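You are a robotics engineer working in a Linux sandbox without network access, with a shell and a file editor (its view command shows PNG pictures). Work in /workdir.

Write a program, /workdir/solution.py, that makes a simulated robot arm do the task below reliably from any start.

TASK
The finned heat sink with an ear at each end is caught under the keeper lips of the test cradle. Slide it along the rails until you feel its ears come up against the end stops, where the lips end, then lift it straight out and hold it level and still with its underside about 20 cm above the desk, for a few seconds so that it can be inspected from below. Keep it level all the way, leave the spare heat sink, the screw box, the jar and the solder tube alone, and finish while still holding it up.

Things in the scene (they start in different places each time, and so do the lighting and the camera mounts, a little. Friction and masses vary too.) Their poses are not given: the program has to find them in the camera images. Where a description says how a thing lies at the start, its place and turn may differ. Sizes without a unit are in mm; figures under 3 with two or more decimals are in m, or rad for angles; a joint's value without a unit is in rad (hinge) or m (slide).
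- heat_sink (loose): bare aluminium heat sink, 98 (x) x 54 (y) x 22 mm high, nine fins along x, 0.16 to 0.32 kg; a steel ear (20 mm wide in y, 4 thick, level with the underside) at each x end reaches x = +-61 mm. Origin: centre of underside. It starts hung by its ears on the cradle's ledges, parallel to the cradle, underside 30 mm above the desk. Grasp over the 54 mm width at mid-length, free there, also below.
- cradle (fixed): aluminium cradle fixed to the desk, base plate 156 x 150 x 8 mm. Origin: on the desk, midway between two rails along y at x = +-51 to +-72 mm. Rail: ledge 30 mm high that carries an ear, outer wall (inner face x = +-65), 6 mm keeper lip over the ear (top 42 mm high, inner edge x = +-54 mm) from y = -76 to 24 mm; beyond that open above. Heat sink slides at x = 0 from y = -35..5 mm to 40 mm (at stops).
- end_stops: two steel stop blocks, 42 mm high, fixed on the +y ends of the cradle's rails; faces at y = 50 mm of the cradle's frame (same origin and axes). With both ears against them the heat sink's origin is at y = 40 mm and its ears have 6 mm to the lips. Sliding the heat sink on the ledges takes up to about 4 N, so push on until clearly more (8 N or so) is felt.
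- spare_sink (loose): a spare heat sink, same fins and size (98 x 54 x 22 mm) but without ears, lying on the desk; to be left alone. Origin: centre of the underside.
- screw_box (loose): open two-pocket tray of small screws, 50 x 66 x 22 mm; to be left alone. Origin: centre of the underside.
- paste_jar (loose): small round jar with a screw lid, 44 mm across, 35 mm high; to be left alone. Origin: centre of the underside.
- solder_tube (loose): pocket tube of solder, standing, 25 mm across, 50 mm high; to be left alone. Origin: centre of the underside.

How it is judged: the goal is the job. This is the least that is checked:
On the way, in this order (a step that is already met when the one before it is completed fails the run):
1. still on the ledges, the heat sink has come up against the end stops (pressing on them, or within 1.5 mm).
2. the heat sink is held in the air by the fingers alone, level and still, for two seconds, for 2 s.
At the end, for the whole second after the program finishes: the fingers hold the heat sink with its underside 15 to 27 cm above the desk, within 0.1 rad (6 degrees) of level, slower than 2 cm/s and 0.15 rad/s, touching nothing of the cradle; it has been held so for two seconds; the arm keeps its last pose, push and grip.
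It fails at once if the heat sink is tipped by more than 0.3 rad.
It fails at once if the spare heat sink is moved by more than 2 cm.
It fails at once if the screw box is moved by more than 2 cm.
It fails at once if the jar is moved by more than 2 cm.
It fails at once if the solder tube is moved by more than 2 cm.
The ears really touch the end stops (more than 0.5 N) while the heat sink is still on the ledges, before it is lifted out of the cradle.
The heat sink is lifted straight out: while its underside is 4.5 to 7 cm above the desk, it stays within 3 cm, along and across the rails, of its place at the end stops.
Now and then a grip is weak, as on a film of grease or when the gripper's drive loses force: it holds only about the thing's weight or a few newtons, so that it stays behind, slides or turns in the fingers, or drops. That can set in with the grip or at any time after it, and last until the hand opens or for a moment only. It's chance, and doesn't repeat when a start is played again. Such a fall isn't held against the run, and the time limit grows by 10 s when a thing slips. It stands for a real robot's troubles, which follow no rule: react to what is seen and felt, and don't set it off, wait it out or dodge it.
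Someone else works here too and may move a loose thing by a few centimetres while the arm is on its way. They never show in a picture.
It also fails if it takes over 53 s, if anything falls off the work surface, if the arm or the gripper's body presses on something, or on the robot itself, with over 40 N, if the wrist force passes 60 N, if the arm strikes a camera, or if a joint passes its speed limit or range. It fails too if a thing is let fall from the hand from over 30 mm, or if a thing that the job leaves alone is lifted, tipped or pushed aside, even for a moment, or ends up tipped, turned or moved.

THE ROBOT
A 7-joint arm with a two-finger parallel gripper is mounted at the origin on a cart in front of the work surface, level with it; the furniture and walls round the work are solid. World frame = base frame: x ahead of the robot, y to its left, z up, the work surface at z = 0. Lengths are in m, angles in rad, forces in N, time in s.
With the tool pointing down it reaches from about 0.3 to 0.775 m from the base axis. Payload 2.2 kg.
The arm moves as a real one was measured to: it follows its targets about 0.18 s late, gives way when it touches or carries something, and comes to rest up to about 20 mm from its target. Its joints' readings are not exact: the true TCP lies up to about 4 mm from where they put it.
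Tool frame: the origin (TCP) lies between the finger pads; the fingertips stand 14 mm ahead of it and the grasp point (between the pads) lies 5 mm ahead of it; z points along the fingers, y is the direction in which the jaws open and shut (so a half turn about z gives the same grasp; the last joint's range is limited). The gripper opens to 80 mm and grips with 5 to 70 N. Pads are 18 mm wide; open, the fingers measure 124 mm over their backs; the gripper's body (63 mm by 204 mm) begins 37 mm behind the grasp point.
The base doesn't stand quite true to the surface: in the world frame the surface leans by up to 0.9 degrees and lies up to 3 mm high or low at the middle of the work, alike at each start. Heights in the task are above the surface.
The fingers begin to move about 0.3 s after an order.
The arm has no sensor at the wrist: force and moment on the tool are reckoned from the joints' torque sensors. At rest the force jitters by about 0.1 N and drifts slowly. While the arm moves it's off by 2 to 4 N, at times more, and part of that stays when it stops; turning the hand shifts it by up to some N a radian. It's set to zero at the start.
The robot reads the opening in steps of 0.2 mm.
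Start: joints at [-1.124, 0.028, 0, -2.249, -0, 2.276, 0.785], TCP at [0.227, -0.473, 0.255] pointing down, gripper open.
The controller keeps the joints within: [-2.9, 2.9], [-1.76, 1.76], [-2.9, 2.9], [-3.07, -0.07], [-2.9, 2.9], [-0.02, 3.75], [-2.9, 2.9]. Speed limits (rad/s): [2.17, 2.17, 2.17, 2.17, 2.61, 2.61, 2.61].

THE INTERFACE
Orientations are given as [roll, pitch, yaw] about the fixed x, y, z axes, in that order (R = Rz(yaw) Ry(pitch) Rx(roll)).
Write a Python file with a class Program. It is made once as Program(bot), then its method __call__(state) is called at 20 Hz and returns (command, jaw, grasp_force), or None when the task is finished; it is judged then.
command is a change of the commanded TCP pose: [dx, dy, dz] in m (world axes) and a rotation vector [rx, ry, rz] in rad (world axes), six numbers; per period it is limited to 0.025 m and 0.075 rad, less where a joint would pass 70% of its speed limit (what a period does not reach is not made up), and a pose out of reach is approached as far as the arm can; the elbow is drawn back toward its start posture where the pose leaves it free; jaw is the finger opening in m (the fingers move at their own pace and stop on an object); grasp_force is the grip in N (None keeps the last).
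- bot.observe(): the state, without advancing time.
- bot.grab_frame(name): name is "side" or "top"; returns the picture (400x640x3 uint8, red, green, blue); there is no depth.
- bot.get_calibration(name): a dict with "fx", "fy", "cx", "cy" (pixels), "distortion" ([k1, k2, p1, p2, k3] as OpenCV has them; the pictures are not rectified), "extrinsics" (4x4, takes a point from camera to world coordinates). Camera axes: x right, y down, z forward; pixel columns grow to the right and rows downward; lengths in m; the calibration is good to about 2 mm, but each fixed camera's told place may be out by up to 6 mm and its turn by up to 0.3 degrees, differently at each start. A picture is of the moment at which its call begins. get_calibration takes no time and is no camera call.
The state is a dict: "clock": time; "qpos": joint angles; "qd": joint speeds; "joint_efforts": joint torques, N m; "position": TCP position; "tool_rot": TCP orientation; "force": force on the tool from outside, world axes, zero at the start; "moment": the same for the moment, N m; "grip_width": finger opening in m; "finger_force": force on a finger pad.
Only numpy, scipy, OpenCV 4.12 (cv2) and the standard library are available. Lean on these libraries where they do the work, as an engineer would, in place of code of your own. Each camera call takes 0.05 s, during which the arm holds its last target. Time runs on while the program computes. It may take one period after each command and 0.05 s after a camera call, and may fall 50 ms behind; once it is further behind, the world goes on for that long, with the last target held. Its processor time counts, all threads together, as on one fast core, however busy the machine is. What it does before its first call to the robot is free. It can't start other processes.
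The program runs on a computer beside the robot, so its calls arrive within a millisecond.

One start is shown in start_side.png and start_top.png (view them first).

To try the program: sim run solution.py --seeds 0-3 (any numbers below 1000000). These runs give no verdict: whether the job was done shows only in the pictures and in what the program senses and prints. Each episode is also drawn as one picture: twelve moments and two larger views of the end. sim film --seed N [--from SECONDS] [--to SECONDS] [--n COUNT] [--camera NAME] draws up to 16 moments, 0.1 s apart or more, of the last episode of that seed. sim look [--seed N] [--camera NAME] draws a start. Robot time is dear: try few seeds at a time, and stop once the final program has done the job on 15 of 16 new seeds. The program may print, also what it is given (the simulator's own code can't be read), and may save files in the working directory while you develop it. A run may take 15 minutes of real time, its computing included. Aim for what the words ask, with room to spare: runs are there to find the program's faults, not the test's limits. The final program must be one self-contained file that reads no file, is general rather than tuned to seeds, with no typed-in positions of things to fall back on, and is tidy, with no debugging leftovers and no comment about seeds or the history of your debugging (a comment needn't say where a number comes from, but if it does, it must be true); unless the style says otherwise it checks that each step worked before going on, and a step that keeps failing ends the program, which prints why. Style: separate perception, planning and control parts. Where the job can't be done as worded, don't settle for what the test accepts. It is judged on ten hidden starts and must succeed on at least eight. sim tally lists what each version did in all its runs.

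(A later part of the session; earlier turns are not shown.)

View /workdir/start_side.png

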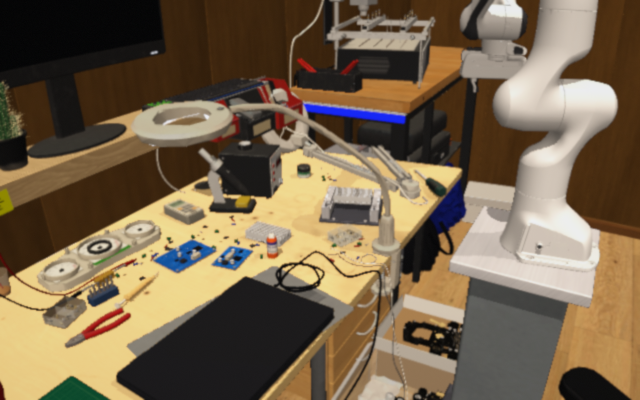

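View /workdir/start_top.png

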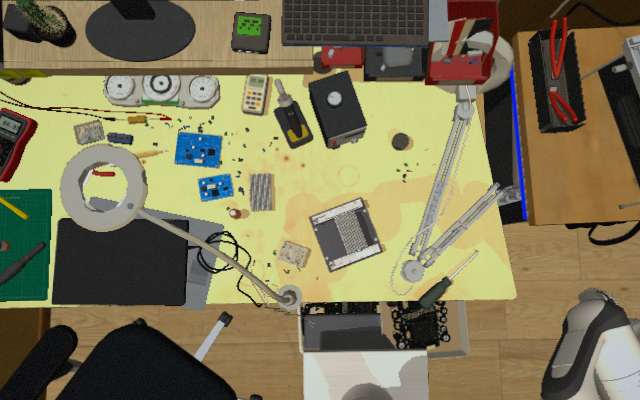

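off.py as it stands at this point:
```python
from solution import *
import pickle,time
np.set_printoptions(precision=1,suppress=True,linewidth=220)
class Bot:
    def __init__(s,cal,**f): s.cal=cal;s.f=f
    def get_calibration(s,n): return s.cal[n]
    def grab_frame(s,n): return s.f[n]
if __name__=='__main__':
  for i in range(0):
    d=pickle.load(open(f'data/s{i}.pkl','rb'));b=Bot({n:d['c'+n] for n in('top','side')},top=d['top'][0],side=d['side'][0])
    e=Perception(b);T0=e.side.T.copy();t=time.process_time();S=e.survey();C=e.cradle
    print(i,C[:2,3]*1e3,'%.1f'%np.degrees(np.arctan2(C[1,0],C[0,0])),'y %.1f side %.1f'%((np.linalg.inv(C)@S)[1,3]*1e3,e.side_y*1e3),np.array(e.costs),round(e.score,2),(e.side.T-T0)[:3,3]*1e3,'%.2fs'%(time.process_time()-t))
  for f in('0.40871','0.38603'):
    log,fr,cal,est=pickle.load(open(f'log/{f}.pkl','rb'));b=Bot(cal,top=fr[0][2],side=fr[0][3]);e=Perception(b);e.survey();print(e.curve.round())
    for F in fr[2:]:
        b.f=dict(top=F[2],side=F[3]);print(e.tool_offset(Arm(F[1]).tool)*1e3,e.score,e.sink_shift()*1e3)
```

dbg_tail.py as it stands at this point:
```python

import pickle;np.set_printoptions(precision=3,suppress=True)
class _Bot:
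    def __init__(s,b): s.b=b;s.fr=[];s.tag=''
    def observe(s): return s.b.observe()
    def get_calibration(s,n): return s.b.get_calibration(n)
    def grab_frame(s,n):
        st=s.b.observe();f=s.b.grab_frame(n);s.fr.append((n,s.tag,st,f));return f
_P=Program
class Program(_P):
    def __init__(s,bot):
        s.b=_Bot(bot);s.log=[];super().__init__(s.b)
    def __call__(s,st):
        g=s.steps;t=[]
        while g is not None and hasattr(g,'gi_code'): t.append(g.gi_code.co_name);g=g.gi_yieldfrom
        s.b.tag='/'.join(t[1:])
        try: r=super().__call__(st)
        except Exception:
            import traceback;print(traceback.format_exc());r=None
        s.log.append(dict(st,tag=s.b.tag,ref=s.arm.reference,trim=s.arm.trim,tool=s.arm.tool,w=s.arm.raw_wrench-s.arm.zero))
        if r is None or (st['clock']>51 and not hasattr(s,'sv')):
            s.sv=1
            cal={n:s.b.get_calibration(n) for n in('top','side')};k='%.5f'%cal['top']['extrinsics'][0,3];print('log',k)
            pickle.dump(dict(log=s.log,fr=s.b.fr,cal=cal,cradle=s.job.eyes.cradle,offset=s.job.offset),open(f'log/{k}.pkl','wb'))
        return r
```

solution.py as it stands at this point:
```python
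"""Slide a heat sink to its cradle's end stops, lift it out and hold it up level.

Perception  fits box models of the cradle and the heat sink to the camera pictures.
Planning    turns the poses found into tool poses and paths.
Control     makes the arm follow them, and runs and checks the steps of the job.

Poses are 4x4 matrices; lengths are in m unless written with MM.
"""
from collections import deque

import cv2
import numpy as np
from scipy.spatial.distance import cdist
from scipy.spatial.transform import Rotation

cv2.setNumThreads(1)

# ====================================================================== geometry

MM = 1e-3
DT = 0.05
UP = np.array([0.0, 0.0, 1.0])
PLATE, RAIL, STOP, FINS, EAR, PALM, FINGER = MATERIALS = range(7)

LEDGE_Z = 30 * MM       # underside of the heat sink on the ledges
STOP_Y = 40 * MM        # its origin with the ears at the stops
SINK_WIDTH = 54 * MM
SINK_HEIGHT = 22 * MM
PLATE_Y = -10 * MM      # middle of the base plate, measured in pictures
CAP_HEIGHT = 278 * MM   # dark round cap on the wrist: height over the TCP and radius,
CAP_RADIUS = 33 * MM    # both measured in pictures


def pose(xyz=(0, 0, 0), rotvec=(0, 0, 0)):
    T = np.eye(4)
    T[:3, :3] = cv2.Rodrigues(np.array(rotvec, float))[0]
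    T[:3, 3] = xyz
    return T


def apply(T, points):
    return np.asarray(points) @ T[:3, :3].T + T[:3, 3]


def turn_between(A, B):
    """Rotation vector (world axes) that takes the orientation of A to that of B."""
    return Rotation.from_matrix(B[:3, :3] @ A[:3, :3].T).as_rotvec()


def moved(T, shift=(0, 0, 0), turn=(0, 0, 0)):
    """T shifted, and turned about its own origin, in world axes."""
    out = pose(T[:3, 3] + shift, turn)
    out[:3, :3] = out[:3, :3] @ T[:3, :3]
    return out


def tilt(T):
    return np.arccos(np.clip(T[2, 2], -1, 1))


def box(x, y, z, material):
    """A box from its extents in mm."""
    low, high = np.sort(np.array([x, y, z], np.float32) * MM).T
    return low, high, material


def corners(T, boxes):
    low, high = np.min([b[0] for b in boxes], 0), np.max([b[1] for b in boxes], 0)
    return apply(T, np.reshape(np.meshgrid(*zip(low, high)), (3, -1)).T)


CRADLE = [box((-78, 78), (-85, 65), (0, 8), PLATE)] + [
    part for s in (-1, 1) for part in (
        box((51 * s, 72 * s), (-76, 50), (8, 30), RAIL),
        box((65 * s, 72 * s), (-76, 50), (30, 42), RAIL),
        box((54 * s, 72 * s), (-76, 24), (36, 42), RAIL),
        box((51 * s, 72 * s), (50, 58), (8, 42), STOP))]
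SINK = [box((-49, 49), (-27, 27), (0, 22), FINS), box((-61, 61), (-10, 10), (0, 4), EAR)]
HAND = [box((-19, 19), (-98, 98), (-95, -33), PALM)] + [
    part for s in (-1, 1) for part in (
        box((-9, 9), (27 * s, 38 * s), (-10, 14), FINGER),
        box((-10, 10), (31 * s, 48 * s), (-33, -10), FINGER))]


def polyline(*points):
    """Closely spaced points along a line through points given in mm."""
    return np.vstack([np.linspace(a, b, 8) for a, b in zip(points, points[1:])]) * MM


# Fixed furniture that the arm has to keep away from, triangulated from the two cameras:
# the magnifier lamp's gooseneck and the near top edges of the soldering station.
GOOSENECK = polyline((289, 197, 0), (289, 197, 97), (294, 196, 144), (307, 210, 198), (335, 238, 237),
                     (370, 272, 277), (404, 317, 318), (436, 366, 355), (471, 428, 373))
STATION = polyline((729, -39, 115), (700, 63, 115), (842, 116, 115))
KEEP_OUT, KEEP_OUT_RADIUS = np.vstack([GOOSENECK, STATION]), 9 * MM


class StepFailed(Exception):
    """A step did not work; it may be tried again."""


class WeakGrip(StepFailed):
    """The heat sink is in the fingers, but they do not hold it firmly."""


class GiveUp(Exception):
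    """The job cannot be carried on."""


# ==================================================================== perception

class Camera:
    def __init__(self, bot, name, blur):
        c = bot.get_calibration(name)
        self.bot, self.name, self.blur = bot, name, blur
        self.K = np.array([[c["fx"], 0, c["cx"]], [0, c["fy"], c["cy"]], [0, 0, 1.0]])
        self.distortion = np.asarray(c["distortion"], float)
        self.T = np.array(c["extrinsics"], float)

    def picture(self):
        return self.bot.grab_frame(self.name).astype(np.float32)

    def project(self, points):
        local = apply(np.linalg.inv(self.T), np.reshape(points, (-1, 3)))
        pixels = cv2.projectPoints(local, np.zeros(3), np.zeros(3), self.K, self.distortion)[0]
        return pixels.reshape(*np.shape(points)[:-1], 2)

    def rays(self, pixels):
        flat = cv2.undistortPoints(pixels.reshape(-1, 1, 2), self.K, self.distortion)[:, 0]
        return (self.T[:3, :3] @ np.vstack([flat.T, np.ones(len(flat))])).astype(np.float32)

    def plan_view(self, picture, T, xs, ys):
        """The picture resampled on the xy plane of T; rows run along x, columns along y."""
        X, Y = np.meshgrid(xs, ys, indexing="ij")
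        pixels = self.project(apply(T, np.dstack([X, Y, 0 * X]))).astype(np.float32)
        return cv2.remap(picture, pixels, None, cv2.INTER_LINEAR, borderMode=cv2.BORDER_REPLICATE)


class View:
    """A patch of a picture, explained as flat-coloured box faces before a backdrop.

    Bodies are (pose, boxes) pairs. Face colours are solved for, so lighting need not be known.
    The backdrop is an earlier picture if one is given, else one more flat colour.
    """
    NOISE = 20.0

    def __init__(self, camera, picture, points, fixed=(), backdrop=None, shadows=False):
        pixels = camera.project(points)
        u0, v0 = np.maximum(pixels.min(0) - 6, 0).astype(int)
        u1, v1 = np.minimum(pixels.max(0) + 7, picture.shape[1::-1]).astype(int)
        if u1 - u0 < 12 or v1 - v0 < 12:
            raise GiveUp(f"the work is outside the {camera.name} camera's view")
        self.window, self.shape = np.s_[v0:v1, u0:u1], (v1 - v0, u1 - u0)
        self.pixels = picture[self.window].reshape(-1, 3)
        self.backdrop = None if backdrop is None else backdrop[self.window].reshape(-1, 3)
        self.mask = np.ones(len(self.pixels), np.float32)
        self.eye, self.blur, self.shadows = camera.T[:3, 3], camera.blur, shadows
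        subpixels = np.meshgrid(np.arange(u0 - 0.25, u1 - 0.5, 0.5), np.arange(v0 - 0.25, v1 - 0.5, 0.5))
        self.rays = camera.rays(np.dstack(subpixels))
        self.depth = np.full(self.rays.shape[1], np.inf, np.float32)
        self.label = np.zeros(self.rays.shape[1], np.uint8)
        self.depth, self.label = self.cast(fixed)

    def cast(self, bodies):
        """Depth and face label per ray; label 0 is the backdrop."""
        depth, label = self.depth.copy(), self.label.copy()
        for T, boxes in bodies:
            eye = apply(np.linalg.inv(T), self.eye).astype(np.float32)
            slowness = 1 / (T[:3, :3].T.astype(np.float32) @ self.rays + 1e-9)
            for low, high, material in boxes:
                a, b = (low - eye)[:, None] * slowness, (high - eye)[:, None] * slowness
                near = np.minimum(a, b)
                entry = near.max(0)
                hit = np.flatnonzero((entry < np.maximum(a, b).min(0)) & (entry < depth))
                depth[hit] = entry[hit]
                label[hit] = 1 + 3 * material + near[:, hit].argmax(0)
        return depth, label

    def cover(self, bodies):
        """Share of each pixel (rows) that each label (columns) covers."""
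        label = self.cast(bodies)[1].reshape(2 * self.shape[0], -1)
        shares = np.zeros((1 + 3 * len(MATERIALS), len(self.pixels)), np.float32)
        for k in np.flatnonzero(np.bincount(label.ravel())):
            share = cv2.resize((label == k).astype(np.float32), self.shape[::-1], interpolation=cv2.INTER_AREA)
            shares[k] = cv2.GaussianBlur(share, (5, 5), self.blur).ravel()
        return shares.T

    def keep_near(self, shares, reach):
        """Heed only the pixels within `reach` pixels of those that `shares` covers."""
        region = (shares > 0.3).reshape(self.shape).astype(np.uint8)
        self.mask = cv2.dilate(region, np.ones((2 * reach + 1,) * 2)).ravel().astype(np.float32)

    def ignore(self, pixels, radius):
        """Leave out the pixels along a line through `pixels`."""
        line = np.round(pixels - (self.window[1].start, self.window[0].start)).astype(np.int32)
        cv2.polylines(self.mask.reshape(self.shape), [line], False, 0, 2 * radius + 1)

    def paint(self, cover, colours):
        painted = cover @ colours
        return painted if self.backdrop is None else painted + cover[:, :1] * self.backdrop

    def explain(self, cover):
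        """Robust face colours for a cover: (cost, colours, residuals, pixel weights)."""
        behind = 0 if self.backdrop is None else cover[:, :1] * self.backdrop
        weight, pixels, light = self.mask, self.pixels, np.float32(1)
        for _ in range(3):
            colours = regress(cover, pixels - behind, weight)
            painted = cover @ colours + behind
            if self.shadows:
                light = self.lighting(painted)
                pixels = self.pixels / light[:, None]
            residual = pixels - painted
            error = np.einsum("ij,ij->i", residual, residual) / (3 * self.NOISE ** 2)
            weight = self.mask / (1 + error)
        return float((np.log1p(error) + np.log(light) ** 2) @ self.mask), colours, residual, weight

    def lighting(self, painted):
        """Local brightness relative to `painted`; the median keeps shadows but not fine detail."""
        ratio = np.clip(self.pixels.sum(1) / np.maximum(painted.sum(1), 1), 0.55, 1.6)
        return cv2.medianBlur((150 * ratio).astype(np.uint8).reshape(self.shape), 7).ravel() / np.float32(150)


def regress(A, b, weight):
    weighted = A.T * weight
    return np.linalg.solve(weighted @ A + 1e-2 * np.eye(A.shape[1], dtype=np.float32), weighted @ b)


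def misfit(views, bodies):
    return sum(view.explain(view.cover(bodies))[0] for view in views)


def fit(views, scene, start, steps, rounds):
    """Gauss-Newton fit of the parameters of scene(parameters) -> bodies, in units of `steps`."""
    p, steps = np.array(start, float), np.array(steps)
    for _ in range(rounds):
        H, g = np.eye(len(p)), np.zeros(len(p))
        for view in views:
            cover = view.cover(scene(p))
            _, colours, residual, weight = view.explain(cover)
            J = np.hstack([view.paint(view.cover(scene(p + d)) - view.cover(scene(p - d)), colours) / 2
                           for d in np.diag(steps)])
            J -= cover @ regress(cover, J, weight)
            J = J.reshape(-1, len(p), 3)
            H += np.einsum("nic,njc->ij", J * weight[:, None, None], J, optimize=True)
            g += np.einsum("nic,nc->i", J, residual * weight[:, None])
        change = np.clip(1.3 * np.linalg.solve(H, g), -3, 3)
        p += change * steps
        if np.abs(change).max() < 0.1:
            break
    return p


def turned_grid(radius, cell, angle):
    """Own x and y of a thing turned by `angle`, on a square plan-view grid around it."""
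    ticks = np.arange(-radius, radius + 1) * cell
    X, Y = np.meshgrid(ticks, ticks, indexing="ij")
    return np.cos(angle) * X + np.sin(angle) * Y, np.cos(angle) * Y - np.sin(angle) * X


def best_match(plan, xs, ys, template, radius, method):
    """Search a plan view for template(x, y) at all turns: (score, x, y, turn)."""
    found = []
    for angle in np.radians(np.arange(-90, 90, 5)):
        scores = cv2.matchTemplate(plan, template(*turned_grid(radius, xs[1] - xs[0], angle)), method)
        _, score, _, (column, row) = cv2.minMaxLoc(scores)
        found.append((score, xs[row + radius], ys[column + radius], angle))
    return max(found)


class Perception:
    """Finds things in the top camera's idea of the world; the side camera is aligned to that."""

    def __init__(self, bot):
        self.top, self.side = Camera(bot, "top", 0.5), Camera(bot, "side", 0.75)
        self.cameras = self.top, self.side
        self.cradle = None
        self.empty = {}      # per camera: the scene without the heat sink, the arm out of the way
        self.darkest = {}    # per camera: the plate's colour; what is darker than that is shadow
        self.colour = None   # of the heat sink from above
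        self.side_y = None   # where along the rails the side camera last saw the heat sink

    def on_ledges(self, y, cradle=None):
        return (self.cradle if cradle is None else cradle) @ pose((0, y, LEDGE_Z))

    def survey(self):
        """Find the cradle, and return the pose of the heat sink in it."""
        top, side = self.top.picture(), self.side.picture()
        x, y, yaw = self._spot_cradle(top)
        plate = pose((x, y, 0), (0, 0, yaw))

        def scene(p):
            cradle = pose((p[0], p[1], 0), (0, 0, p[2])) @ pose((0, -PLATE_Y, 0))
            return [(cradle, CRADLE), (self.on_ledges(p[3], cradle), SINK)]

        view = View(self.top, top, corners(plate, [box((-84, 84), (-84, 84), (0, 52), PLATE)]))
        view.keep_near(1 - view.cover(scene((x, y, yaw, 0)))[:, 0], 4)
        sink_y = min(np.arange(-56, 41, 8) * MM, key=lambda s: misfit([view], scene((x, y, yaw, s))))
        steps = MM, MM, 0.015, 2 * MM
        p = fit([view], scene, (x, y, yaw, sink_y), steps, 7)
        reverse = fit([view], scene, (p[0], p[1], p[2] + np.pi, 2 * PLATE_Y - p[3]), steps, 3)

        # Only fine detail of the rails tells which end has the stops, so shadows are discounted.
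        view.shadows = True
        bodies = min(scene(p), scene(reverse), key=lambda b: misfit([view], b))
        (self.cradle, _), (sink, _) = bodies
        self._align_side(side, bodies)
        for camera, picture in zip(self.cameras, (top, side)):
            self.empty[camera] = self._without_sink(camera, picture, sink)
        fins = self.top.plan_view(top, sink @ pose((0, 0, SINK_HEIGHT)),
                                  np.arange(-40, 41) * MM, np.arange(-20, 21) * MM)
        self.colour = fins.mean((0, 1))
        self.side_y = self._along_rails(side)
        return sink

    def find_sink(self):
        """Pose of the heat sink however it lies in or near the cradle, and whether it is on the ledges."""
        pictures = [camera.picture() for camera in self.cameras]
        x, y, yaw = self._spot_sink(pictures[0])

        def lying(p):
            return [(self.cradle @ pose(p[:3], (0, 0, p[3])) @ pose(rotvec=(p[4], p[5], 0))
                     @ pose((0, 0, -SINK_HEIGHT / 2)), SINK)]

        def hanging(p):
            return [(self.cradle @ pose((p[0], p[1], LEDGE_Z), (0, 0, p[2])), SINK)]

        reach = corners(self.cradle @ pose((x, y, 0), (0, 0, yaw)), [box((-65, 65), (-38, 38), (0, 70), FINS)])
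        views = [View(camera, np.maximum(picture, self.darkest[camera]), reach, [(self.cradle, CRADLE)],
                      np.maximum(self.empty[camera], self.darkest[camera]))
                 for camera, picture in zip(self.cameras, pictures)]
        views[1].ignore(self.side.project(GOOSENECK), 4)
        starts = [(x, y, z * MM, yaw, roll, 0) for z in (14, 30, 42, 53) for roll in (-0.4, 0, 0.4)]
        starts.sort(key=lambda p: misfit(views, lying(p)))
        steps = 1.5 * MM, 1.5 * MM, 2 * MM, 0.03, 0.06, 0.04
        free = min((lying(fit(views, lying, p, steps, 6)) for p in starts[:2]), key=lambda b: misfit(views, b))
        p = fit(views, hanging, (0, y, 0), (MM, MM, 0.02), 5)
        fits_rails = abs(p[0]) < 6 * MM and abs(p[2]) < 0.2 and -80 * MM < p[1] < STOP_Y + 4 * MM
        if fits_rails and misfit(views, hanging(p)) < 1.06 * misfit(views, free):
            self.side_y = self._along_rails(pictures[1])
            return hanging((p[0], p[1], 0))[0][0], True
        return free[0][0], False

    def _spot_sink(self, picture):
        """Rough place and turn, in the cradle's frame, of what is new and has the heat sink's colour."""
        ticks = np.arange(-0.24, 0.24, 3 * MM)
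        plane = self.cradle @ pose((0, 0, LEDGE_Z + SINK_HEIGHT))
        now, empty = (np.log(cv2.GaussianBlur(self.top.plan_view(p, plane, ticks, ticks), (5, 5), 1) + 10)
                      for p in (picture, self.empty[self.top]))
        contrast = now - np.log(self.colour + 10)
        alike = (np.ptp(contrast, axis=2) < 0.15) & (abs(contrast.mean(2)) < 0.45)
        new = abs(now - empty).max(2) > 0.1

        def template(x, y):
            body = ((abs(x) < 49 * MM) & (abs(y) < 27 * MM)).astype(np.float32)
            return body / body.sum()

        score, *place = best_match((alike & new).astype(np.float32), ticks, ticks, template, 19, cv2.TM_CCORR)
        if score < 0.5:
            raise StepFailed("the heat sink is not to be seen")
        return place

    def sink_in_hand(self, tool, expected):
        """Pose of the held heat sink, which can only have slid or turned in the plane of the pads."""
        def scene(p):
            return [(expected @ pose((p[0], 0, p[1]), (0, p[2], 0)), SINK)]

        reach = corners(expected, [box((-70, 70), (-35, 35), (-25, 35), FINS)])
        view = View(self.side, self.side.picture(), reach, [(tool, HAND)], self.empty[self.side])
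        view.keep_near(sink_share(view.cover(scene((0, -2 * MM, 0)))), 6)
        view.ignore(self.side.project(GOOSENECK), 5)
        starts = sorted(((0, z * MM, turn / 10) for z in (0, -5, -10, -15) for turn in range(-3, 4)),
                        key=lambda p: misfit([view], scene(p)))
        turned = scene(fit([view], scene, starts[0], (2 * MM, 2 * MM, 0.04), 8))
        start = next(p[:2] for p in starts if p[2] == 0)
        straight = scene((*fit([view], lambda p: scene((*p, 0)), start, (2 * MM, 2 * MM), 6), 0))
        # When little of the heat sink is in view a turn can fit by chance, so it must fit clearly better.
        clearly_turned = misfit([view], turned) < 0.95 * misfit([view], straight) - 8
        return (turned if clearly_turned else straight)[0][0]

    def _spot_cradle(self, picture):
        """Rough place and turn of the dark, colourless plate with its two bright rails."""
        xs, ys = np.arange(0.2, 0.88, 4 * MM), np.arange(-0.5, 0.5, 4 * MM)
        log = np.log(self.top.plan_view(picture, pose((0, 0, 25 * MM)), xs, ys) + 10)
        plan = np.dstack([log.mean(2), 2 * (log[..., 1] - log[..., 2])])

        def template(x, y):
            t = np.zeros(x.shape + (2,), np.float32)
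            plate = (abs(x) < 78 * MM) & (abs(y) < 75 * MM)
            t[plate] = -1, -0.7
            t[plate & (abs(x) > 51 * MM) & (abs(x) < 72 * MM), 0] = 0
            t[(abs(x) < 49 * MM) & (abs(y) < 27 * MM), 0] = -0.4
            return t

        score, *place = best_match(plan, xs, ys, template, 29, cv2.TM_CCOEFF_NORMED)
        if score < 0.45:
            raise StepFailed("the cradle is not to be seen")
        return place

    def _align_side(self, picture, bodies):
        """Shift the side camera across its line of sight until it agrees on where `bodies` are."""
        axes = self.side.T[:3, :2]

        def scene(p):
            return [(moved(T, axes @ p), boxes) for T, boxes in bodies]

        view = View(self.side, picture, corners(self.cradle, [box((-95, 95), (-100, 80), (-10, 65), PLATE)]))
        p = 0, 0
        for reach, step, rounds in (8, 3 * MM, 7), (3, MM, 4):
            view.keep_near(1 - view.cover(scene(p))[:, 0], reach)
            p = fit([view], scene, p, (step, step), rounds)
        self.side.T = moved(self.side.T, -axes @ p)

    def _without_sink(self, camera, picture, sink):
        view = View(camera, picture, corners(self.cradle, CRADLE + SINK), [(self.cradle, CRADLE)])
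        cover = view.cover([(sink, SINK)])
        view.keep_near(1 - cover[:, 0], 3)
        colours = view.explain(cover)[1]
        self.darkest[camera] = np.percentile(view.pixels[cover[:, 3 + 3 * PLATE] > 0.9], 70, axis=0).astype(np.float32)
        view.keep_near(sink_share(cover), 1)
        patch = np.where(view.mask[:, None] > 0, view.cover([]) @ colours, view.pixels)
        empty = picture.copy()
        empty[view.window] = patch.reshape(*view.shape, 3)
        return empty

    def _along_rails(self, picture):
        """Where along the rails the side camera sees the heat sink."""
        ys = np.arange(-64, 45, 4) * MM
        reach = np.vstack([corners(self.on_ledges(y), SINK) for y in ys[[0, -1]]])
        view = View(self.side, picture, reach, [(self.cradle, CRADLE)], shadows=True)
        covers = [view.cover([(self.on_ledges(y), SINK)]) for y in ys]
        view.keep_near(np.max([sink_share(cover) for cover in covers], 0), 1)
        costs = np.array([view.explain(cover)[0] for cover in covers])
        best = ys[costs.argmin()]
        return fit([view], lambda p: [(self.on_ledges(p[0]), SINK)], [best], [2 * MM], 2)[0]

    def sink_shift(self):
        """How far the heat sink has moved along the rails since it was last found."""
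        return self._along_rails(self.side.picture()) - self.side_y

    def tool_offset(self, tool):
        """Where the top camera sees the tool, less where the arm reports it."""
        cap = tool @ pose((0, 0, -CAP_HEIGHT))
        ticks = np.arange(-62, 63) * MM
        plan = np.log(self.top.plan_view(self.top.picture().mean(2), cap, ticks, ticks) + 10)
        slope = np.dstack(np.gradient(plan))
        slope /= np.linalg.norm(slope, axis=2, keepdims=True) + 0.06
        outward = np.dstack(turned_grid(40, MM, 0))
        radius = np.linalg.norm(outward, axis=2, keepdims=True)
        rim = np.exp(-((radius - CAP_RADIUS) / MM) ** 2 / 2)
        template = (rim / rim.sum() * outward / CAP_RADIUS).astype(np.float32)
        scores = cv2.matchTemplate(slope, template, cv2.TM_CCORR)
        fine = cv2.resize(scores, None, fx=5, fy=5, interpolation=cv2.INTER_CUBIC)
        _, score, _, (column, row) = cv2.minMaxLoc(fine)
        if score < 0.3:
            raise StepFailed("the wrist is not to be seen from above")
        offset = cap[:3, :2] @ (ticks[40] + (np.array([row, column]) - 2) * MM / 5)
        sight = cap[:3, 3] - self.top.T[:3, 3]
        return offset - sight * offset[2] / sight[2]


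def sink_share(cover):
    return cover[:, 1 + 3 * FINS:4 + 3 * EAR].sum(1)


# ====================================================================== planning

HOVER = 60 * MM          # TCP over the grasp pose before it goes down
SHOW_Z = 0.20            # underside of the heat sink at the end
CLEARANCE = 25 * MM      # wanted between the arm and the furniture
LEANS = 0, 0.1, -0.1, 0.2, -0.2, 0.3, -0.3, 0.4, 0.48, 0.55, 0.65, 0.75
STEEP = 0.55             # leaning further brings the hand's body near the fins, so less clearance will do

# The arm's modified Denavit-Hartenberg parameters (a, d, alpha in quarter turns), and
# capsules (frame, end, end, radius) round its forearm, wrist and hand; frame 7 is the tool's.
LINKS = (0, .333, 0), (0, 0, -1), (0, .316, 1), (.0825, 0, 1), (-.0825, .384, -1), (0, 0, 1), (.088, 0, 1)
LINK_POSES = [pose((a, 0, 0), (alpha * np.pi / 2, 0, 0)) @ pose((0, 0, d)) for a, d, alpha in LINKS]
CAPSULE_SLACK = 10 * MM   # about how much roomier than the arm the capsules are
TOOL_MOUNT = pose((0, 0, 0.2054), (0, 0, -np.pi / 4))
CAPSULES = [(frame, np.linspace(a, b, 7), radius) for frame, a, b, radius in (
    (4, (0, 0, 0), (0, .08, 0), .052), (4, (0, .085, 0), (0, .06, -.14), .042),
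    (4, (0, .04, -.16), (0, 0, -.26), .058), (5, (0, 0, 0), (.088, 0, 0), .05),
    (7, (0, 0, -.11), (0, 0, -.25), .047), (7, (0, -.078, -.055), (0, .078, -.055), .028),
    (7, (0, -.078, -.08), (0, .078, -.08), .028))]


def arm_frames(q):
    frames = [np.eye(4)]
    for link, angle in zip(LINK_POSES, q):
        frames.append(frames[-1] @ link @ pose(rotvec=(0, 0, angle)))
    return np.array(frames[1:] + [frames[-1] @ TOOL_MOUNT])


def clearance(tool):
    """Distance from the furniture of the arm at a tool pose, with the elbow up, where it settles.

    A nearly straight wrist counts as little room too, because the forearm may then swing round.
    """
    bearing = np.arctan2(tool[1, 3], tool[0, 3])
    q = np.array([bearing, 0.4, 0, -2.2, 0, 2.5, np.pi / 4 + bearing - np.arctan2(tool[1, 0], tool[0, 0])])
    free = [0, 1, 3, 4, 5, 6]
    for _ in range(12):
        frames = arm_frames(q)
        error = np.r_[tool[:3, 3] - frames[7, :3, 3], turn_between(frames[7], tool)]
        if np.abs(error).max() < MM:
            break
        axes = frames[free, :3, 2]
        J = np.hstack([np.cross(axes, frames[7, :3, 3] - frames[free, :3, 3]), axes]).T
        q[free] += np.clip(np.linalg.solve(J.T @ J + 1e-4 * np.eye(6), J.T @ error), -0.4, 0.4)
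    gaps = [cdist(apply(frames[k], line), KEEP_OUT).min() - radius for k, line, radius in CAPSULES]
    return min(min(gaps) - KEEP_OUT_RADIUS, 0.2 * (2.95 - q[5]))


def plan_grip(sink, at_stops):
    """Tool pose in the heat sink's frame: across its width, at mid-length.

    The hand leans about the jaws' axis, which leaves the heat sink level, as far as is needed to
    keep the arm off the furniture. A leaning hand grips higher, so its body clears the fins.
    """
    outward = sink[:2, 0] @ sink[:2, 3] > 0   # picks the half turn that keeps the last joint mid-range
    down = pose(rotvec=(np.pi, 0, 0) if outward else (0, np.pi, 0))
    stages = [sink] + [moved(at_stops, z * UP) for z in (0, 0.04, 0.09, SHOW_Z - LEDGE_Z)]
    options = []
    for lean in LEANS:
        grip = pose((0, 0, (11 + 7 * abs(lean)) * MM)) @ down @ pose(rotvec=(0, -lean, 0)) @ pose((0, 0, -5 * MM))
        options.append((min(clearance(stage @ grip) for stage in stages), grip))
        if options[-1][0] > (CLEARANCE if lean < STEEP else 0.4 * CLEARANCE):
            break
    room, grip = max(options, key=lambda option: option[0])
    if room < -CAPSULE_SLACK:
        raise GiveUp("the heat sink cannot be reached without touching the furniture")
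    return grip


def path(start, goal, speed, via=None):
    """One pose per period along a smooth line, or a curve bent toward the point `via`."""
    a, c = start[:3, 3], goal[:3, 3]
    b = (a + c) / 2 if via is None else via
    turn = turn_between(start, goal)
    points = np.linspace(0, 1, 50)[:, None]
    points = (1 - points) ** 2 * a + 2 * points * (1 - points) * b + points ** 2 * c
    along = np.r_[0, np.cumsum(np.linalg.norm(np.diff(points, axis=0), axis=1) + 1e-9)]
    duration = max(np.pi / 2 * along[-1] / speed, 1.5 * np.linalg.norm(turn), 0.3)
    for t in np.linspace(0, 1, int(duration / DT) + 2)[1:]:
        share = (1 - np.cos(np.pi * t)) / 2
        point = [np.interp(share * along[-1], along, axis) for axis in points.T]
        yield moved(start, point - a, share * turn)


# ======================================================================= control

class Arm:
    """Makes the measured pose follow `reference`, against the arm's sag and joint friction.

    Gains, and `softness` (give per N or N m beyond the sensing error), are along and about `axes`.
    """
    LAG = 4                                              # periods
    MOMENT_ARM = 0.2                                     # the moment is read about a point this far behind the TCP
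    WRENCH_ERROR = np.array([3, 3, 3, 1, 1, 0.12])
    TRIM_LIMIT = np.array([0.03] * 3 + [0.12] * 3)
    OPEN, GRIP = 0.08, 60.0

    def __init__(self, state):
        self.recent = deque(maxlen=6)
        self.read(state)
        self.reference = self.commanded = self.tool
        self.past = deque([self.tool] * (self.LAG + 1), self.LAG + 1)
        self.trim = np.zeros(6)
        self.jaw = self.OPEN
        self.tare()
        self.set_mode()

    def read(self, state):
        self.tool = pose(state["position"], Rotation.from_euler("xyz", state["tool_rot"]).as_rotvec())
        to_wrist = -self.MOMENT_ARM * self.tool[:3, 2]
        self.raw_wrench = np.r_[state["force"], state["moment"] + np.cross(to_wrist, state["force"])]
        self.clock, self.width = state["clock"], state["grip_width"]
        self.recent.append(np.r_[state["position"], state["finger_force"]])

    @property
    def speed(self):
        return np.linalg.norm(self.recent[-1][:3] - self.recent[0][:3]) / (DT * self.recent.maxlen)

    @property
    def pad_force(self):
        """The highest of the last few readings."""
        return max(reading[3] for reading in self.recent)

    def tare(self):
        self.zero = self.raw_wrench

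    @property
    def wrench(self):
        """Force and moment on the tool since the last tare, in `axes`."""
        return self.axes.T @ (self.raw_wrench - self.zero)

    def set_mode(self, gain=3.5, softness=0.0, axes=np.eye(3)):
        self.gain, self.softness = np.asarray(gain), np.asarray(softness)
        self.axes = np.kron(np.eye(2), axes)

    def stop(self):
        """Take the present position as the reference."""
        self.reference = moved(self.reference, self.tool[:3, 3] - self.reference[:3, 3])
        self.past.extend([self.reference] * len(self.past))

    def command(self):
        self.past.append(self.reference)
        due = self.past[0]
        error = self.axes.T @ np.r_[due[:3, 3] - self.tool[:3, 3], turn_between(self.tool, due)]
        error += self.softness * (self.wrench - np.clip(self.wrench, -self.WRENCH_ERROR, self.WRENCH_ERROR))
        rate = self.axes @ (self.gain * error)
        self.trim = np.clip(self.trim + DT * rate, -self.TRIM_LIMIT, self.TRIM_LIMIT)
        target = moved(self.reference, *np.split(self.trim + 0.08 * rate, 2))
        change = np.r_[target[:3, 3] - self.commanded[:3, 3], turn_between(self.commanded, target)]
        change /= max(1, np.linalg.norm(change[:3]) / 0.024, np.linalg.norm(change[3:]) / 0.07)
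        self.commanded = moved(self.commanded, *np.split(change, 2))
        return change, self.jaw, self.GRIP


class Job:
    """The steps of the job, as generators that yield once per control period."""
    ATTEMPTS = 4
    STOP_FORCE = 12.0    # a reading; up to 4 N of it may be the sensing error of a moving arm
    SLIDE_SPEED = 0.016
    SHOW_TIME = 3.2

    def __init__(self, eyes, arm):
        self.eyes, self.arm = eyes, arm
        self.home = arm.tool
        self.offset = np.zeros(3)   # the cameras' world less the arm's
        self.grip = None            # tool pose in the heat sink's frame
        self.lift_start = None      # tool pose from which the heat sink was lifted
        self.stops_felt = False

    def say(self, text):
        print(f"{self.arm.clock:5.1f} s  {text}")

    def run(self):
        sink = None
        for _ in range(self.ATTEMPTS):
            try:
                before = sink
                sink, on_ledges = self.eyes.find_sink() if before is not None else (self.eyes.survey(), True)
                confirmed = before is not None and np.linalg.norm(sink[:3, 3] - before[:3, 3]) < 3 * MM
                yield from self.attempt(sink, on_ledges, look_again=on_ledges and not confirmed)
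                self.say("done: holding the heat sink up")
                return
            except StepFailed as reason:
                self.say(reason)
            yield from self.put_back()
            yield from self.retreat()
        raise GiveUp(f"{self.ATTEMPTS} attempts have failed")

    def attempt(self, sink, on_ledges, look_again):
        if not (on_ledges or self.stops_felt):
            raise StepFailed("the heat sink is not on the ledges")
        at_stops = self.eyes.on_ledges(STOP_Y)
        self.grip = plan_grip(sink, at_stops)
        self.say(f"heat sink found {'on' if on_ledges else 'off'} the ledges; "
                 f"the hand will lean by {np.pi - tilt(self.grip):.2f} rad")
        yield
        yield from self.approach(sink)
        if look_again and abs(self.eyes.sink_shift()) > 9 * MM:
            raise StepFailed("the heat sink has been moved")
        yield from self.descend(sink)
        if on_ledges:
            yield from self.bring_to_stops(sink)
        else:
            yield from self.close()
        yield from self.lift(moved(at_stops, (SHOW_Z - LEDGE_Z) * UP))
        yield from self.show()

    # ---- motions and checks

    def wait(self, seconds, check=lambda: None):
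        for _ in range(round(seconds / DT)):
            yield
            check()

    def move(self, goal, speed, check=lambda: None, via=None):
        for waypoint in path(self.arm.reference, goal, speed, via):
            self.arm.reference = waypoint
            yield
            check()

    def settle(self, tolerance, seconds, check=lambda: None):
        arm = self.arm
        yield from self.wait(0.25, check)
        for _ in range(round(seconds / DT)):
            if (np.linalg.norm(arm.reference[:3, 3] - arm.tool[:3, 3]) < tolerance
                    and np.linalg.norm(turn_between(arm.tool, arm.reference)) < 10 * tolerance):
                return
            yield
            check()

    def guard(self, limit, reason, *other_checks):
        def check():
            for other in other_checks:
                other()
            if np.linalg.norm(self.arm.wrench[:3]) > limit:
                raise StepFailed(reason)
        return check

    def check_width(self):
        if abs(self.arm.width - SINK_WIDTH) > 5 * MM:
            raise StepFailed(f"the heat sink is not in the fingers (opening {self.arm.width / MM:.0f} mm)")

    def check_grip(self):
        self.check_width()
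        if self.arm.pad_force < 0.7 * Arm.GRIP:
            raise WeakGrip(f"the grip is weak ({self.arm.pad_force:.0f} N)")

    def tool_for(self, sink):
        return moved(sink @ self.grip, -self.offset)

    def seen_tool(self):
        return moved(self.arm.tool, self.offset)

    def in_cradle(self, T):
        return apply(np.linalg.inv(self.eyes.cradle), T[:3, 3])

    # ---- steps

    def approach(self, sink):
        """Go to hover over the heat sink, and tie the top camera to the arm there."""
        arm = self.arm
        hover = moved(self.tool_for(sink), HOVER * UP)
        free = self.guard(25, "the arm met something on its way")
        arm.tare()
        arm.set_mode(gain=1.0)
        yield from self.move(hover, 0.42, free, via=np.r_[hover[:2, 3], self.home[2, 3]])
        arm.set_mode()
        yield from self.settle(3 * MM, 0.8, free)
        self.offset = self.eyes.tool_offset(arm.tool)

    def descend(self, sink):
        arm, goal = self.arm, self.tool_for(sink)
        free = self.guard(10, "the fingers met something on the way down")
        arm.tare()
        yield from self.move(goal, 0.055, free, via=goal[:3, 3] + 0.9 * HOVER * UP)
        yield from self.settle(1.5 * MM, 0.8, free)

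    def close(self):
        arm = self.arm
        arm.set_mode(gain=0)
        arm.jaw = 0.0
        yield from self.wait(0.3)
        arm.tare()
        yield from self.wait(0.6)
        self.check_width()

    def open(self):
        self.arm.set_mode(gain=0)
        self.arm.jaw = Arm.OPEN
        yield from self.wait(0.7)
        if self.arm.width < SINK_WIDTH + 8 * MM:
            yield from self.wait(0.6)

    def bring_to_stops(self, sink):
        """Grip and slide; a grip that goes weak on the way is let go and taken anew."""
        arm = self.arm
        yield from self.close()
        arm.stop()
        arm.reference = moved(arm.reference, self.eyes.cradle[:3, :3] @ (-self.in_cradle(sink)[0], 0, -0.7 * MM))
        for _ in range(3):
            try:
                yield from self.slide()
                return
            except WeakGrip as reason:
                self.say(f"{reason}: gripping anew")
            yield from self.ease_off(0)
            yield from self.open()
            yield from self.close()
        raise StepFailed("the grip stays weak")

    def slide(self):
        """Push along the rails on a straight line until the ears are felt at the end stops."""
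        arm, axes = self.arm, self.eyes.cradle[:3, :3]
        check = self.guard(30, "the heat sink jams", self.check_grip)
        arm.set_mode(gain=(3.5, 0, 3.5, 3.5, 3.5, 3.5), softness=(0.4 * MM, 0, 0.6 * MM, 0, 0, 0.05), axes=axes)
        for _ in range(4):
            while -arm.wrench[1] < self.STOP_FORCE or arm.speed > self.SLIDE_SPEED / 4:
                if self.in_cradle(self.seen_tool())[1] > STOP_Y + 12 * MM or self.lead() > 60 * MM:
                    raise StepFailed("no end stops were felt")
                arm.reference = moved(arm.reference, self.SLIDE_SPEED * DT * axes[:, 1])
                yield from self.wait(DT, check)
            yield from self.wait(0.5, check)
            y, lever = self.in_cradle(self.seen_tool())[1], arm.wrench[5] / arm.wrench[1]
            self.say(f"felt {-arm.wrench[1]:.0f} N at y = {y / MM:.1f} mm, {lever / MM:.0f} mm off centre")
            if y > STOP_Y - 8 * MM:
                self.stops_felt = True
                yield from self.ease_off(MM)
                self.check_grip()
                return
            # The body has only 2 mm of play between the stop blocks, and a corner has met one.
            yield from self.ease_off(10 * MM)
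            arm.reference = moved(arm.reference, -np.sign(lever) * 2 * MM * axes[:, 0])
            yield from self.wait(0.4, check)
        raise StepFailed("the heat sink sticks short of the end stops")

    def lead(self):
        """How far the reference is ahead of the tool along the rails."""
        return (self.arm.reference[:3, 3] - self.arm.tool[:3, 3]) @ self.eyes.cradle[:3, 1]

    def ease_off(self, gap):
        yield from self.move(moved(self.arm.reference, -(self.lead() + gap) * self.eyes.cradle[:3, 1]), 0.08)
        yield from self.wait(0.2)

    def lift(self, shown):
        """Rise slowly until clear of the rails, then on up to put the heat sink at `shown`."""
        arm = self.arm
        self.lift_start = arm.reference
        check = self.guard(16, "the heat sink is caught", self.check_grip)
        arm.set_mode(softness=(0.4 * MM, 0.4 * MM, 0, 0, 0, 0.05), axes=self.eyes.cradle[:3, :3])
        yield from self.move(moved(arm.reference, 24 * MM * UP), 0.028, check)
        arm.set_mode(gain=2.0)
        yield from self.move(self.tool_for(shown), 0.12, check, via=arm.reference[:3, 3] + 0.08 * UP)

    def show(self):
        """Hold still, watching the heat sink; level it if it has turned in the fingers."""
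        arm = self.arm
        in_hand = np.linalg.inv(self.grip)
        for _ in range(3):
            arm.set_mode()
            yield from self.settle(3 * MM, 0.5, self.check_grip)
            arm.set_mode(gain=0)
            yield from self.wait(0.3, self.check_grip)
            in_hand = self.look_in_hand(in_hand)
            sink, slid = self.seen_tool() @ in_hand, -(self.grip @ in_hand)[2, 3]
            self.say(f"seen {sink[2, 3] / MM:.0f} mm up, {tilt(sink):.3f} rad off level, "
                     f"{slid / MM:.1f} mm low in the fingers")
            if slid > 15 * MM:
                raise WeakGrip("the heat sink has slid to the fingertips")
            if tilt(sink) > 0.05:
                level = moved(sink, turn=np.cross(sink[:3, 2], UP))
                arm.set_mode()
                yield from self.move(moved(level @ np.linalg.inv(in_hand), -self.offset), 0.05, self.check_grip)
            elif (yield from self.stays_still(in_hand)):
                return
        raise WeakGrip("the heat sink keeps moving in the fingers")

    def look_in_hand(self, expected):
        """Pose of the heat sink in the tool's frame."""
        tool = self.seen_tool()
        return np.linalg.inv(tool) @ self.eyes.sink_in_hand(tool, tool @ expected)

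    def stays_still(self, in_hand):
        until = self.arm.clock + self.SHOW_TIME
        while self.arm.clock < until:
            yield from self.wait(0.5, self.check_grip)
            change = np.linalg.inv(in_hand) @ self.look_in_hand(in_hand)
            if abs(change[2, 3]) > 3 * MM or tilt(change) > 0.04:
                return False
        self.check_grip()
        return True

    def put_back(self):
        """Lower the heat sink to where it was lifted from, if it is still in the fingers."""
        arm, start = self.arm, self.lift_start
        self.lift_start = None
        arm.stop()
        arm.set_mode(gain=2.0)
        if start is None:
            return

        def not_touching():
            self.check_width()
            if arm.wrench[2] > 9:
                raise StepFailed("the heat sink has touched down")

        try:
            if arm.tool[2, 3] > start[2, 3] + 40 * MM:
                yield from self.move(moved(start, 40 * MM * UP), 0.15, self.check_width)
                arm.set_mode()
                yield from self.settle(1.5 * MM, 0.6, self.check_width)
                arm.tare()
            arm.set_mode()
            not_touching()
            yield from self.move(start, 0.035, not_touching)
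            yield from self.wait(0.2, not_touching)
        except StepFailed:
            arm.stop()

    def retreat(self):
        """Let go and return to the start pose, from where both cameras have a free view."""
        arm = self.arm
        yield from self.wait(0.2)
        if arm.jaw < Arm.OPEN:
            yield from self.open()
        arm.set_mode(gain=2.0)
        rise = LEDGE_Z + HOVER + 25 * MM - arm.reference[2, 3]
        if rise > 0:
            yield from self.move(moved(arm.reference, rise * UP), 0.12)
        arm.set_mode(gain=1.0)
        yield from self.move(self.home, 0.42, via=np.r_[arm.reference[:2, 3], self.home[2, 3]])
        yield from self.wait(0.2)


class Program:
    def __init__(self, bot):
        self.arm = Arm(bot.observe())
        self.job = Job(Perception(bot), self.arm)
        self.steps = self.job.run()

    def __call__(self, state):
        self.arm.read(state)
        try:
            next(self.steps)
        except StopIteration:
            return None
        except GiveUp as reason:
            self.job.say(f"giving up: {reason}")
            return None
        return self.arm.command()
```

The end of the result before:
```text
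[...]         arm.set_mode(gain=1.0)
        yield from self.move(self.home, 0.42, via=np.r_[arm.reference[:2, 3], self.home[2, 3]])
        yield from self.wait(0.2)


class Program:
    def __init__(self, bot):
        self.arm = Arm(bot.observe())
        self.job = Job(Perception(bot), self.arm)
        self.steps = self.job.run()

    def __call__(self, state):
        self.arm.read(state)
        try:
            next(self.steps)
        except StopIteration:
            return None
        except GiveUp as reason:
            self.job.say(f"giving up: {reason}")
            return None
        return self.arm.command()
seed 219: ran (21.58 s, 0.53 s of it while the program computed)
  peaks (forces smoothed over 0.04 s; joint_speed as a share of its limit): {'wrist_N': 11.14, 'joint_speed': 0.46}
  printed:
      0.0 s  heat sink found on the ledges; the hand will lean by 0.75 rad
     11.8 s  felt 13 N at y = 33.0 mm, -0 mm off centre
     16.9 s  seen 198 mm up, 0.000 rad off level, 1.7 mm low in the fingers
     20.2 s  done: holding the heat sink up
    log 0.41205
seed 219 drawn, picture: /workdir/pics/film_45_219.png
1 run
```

```bash
cd /workdir; python3 - <<'E'
s=open('solution.py').read()
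def rep(a,b):
    global s
    assert s.count(a)==1,a
    s=s.replace(a,b)
rep("            if y > STOP_Y - 8 * MM:\n","            on_both_ears = abs(lever) < 25 * MM\n            if y > STOP_Y - (12 if on_both_ears else 8) * MM:\n")
rep("def find_sink(self):","def find_sink(self, may_have_dropped):")
rep('''        if fits_rails and misfit(views, hanging(p)) < 1.06 * misfit(views, free):
''','''        apart = np.linalg.inv(hanging(p)[0][0]) @ free[0][0]
        looks_seated = (misfit(views, hanging(p)) < 1.05 * misfit(views, free)
                        or abs(apart[2, 3]) < 3.5 * MM and abs(apart[2, 0]) < 0.05 and tilt(apart) < 0.12)
        if fits_rails and (looks_seated or not may_have_dropped):
''')
rep('''                sink, on_ledges = self.eyes.find_sink() if before is not None else (self.eyes.survey(), True)
''','''                if before is None:
                    sink, on_ledges = self.eyes.survey(), True
                else:
                    sink, on_ledges = self.eyes.find_sink(may_have_dropped=self.stops_felt)
''')
rep('''        self.darkest[camera] = np.percentile(view.pixels[cover[:, 3 + 3 * PLATE] > 0.9], 70, axis=0).astype(np.float32)
''','''        plate_top = view.pixels[cover[:, 3 + 3 * PLATE] > 0.9]
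        self.darkest[camera] = np.percentile(plate_top, 70, axis=0).astype(np.float32)
''')
rep('''        """Depth and face label per ray; label 0 is the backdrop."""''','''        """Depth and label per ray: 0 for the backdrop, else 1 + 3 * material + the face's axis."""''')
rep('''def sink_share(cover):
''','''def sink_share(cover):
    """Share of each pixel that the heat sink covers."""
''')
rep('''    LAG = 4                                              # periods
    MOMENT_ARM = 0.2                                     # the moment is read about a point this far behind the TCP
''','''    LAG = 4            # periods by which the arm follows late
    MOMENT_ARM = 0.2   # the moment is read about a point this far behind the TCP
''')
rep("The backdrop is an earlier picture if one is given, else one more flat colour.\n","The backdrop is an earlier picture if one is given, else one more flat colour.\n    With `shadows`, the brightness may also vary from place to place.\n")
open('solution.py','w').write(s)
E
python3 - <<'E'
from off import *
for k in('0.41205','0.40385'):
    d=pickle.load(open(f'log/{k}.pkl','rb'));print(k)
    for l in d['log'][70:320:14]: print('%.1f'%l['clock'],l['tag'][-18:].ljust(18),l['joint_efforts'],l['trim']*1e3,l['w'][:3])
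for k in('0.40996','0.41070','0.40983','0.39281'):
    d=pickle.load(open(f'log/{k}.pkl','rb'));fr=d['fr'];b=Bot(d['cal'],top=fr[0][3],side=fr[1][3]);e=Perception(b);e.survey()
    F=[f for f in fr if 'retreat' in f[1]];b.f=dict(top=F[0][3],side=F[1][3]);S,on=e.find_sink(True);r=np.linalg.inv(e.cradle)@S;print(k,on,r[:3,3]*1e3,turn_between(np.eye(4),r)*1e3)
E
sim run solution.py --seeds 300-307
```

```text
0.41205
4.1 pt/approach/settle [  1.5 -41.6   5.4  15.4   1.4   0.5  -0.4] [-2.8  0.3  7.2 15.9  1.5 10.9] [ 3.5 -1.2  2.3]
4.9 tempt/descend/move [  0.8 -40.6   3.1  15.5   1.2   0.5  -0.4] [-3.6  0.6  5.7 20.6  2.5  7.2] [-1.3  0.6  0.1]
5.6 tempt/descend/move [  1.3 -40.9   2.6  17.1   1.2   0.6  -0.4] [ 2.6  3.1 -2.1 19.1 11.9  3.6] [-1.3 -0.   0.2]
6.3 escend/settle/wait [  1.1 -41.3   1.5  16.4   1.2   0.5  -0.4] [ 5.9  4.1 -1.  19.4 10.2  3.4] [-1.1  0.3  0.8]
7.0 o_stops/close/wait [  0.9 -41.9   0.7  16.5   1.1   0.5  -0.4] [ 5.6  4.1  0.  19.7  9.2  3.7] [ 0.2 -0.7 -0.3]
7.7 o_stops/slide/wait [  1.5 -41.5   0.9  16.3   1.3   0.6  -0.5] [ 5.5  4.  -0.2 21.   8.7  4.3] [ 0.3 -0.7  0.2]
8.4 o_stops/slide/wait [  1.9 -41.4   1.2  14.8   1.5   0.6  -0.2] [ 2.7  2.1 -1.7 20.5  7.6 -0.5] [ 0.9 -1.6  1.4]
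9.1 o_stops/slide/wait [  2.1 -41.1   1.4  13.    1.6   0.7   0.2] [ -2.9  -1.6  -2.   15.1   3.  -11.6] [ 2.  -1.6  4.4]
9.8 o_stops/slide/wait [  2.1 -41.4   1.3  13.4   1.6   0.8   0.5] [ -3.4  -2.   -2.    4.3  -8.1 -23.3] [ 1.7 -1.7  3.3]
10.5 o_stops/slide/wait [  4.2 -41.1   3.5  13.3   2.1   0.8   0.7] [ -2.6  -1.4  -1.9   5.5  -9.3 -27.7] [ 3.3 -5.6  3.8]
11.2 o_stops/slide/wait [  6.4 -41.    6.1  12.9   3.1   0.7   0.7] [ -2.3  -1.2  -1.7   9.8  -4.5 -29.7] [ 6.1 -9.8  3.7]
11.9 lide/ease_off/move [  6.6 -41.    6.5  13.    3.5   0.6   0.6] [ -2.   -1.   -1.6  18.    2.6 -32.1] [  6.7 -10.7   3.5]
12.6 attempt/lift/move  [  0.9 -40.8   0.9  14.2   1.2   0.4  -0.3] [ -1.3  -0.3  -1.3  23.1   9.3 -15.1] [ 1.8 -1.2  4.3]
13.3 attempt/lift/move  [  1.9 -45.5   1.5  16.3   0.9  -0.4  -0.4] [-1.   1.7  6.1 21.7 13.3 -1. ] [ 1.1 -1.6 -4.2]
14.0 attempt/lift/move  [  1.3 -44.    0.4  15.3   0.1  -0.9  -0.5] [-4.8 -0.8 14.4  7.3 19.4 13.4] [ 1.8  0.  -4.7]
14.7 attempt/lift/move  [  1.8 -45.5   0.3  17.6  -0.3  -0.9  -0.5] [-4.1 -2.9 17.6  2.  13.6 19.9] [ 0.2 -1.2 -6.3]
15.4 attempt/lift/move  [  1.6 -42.8   0.3  19.6  -0.4  -1.   -0.5] [-5.1 -4.4 17.2 -1.8 10.5 24.4] [ 1.3 -0.4 -6.6]
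16.1 t/show/settle/wait [  1.9 -39.8   0.8  21.   -0.3  -0.9  -0.4] [ 0.7 -1.9 14.9 -4.8 12.4 24.1] [ 1.5 -1.  -4.8]
0.40385
4.0 pt/approach/settle [ -1.5 -41.7   2.5  17.1   1.1   0.7  -0.8] [-4.3 -0.5  6.1 17.4  2.2  8. ] [-0.5  3.   0.3]
4.8 tempt/descend/move [ -0.5 -40.3   2.   16.6   1.2   0.7  -0.7] [-3.9  0.7  4.5 21.4  1.3  6.1] [ 1.  -1.1 -0.5]
5.5 tempt/descend/move [ -0.9 -41.3   0.8  18.6   1.2   0.8  -0.7] [ 4.1  3.6 -1.9 20.7 10.2  2.9] [-1.8 -1.1  0.4]
6.2 o_stops/close/wait [ -0.7 -42.    0.2  17.9   1.1   0.7  -0.7] [ 5.9  3.9 -1.2 20.8  9.   2.9] [-1.2 -1.1  0.3]
6.9 o_stops/close/wait [ -0.3 -42.   -0.   17.9   1.2   0.7  -0.6] [ 5.9  3.9 -1.2 20.8  9.   2.9] [-0.1 -0.6  0.4]
7.6 o_stops/slide/wait [  0.4 -41.5   0.4  17.5   1.4   0.9  -0.5] [ 5.4  3.6 -2.1 23.6  6.5  3.5] [ 0.  -2.1  2.5]
8.3 o_stops/slide/wait [  0.4 -41.6   0.3  16.4   1.6   1.1  -0.2] [ 1.8  1.8 -2.9 21.9  2.6 -1.6] [-1.3 -2.8  4.7]
9.0 o_stops/slide/wait [  0.5 -41.5   0.2  15.1   1.6   1.1   0.5] [ -3.7  -1.   -0.6  12.1  -4.7 -13.4] [-0.9 -2.9  5.6]
9.7 o_stops/slide/wait [  1.  -41.4   0.6  15.1   1.5   1.1   0.8] [ -3.5  -0.9   1.3   2.1 -10.4 -22.6] [-0.4 -3.9  5.2]
10.4 o_stops/slide/wait [  1.6 -42.2   1.7  15.5   1.7   1.    0.7] [ -2.9  -0.6   1.8   2.5 -11.  -25.5] [ 0.6 -5.9  3.2]
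11.1 o_stops/slide/wait [  4.2 -42.    4.4  15.2   2.3   0.9   0.7] [ -3.1  -0.7   1.5   5.6  -7.4 -18.9] [  3.  -10.7   3.5]
11.8 o_stops/slide/wait [  5.  -41.8   5.2  15.1   2.9   0.8   0.5] [ -3.3  -0.8   1.6  13.8  -1.5 -18.7] [  3.8 -11.9   3.6]
12.5 lide/ease_off/wait [ -0.7 -42.   -0.4  15.4   1.2   0.7  -0.3] [ -3.3  -0.8   1.4  22.1   4.5 -11.7] [ 0. -2.  3.]
13.2 attempt/lift/move  [ -0.4 -45.6  -0.1  16.8   1.   -0.1  -0.4] [-3.4 -0.4  6.9 25.1  8.5 -0.7] [-0.  -2.2 -2.6]
13.9 attempt/lift/move  [ -0.1 -43.3  -0.3  16.6   0.7  -0.6  -0.6] [-6.1 -1.  12.5 15.2 20.4  6.1] [ 1.  -0.6 -3. ]
14.6 attempt/lift/move  [ -0.9 -44.6  -1.2  19.2   0.6  -0.6  -0.7] [-4.1 -0.1 15.4 13.1 16.6 10.1] [-1.7 -0.2 -3.8]
15.3 attempt/lift/move  [ -0.1 -40.7  -0.4  21.1   0.7  -0.6  -0.6] [-3.6  0.  15.9 12.9 14.6 11.9] [ 0.9 -0.6 -2.4]
16.0 t/show/settle/wait [  0.1 -40.1  -0.1  22.6   1.1  -0.6  -0.6] [-0.7  2.1 13.3 14.4 18.6  9.6] [ 0.5 -1.3 -4.6]
0.40996 False [ 0.9 18.2 40.8] [-0.1  5.1 12.7]
0.41070 False [ 4.1 36.4 35.1] [-41.3 -53.8  32.6]
0.40983 False [ 0.6 27.7 40.8] [ 10.6  13.5 343.1]
0.39281 True [ 0.2 39.9 30. ] [0. 0. 0.]
seed 300: ran (41.56 s, 1.41 s of it while the program computed)
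  peaks (forces smoothed over 0.04 s; joint_speed as a share of its limit): {'wrist_N': 13.58, 'joint_speed': 0.38}
  printed:
      0.0 s  heat sink found on the ledges; the hand will lean by 0.10 rad
      8.3 s  the grip is weak (9 N): gripping anew
     10.6 s  the grip is weak (14 N): gripping anew
     13.3 s  the grip is weak (25 N): gripping anew
     15.4 s  the grip stays weak
     19.9 s  heat sink found on the ledges; the hand will lean by 0.10 rad
     31.9 s  felt 13 N at y = 38.1 mm, 33 mm off centre
     36.5 s  seen 201 mm up, 0.002 rad off level, 1.0 mm low in the fingers
     40.1 s  done: holding the heat sink up
seed 301: ran (24.84 s, 0.64 s of it while the program computed)
  peaks (forces smoothed over 0.04 s; joint_speed as a share of its limit): {'wrist_N': 11.72, 'joint_speed': 0.45}
  printed:
      0.0 s  heat sink found on the ledges; the hand will lean by 0.55 rad
      9.9 s  the grip is weak (25 N): gripping anew
     15.1 s  felt 13 N at y = 35.8 mm, 53 mm off centre
     20.2 s  seen 201 mm up, 0.003 rad off level, -0.7 mm low in the fingers
     23.5 s  done: holding the heat sink up
seed 302: ran (25.02 s, 0.42 s of it while the program computed)
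  peaks (forces smoothed over 0.04 s; joint_speed as a share of its limit): {'wrist_N': 13.39, 'joint_speed': 0.33}
  printed:
      0.0 s  heat sink found on the ledges; the hand will lean by 0.00 rad
     15.1 s  felt 13 N at y = 38.7 mm, 12 mm off centre
     20.4 s  seen 199 mm up, 0.002 rad off level, 0.2 mm low in the fingers
     23.7 s  done: holding the heat sink up
seed 303: ran (24.12 s, 0.47 s of it while the program computed)
  peaks (forces smoothed over 0.04 s; joint_speed as a share of its limit): {'wrist_N': 13.98, 'joint_speed': 0.38}
  printed:
      0.0 s  heat sink found on the ledges; the hand will lean by 0.00 rad
     14.3 s  felt 13 N at y = 37.9 mm, 5 mm off centre
     19.5 s  seen 203 mm up, 0.001 rad off level, -1.7 mm low in the fingers
     22.8 s  done: holding the heat sink up
seed 304: ran (22.28 s, 0.43 s of it while the program computed)
  peaks (forces smoothed over 0.04 s; joint_speed as a share of its limit): {'wrist_N': 11.88, 'joint_speed': 0.37}
  printed:
      0.0 s  heat sink found on the ledges; the hand will lean by 0.00 rad
     12.5 s  felt 13 N at y = 37.0 mm, 11 mm off centre
     17.6 s  seen 201 mm up, 0.000 rad off level, 0.4 mm low in the fingers
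     20.9 s  done: holding the heat sink up
seed 305: ran (20.86 s, 0.61 s of it while the program computed)
  peaks (forces smoothed over 0.04 s; joint_speed as a share of its limit): {'wrist_N': 10.12, 'joint_speed': 0.43}
  printed:
      0.0 s  heat sink found on the ledges; the hand will lean by 0.48 rad
     11.8 s  felt 13 N at y = 34.3 mm, -6 mm off centre
     16.2 s  seen 201 mm up, 0.001 rad off level, 1.2 mm low in the fingers
     19.5 s  done: holding the heat sink up
seed 306: ran (21.55 s, 0.55 s of it while the program computed)
  peaks (forces smoothed over 0.04 s; joint_speed as a share of its limit): {'wrist_N': 11.33, 'joint_speed': 0.39}
  printed:
      0.0 s  heat sink found on the ledges; the hand will lean by 0.00 rad
     12.3 s  felt 13 N at y = 37.4 mm, 8 mm off centre
     16.9 s  seen 202 mm up, 0.001 rad off level, 0.6 mm low in the fingers
     20.2 s  done: holding the heat sink up
seed 307: ran (23.72 s, 1.02 s of it while the program computed)
  peaks (forces smoothed over 0.04 s; joint_speed as a share of its limit): {'wrist_N': 15.18, 'joint_speed': 0.44}
  printed:
      0.0 s  heat sink found on the ledges; the hand will lean by 0.75 rad
     14.0 s  felt 13 N at y = 31.7 mm, -12 mm off centre
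     18.8 s  seen 201 mm up, 0.002 rad off level, 1.1 mm low in the fingers
     22.4 s  done: holding the heat sink up
seed 300 drawn, picture: /workdir/pics/film_53_300.png
seed 301 drawn, picture: /workdir/pics/film_53_301.png
seed 302 drawn, picture: /workdir/pics/film_53_302.png
seed 303 drawn, picture: /workdir/pics/film_53_303.png
seed 304 drawn, picture: /workdir/pics/film_53_304.png
seed 305 drawn, picture: /workdir/pics/film_53_305.png
seed 306 drawn, picture: /workdir/pics/film_53_306.png
seed 307 drawn, picture: /workdir/pics/film_53_307.png
8 run
```

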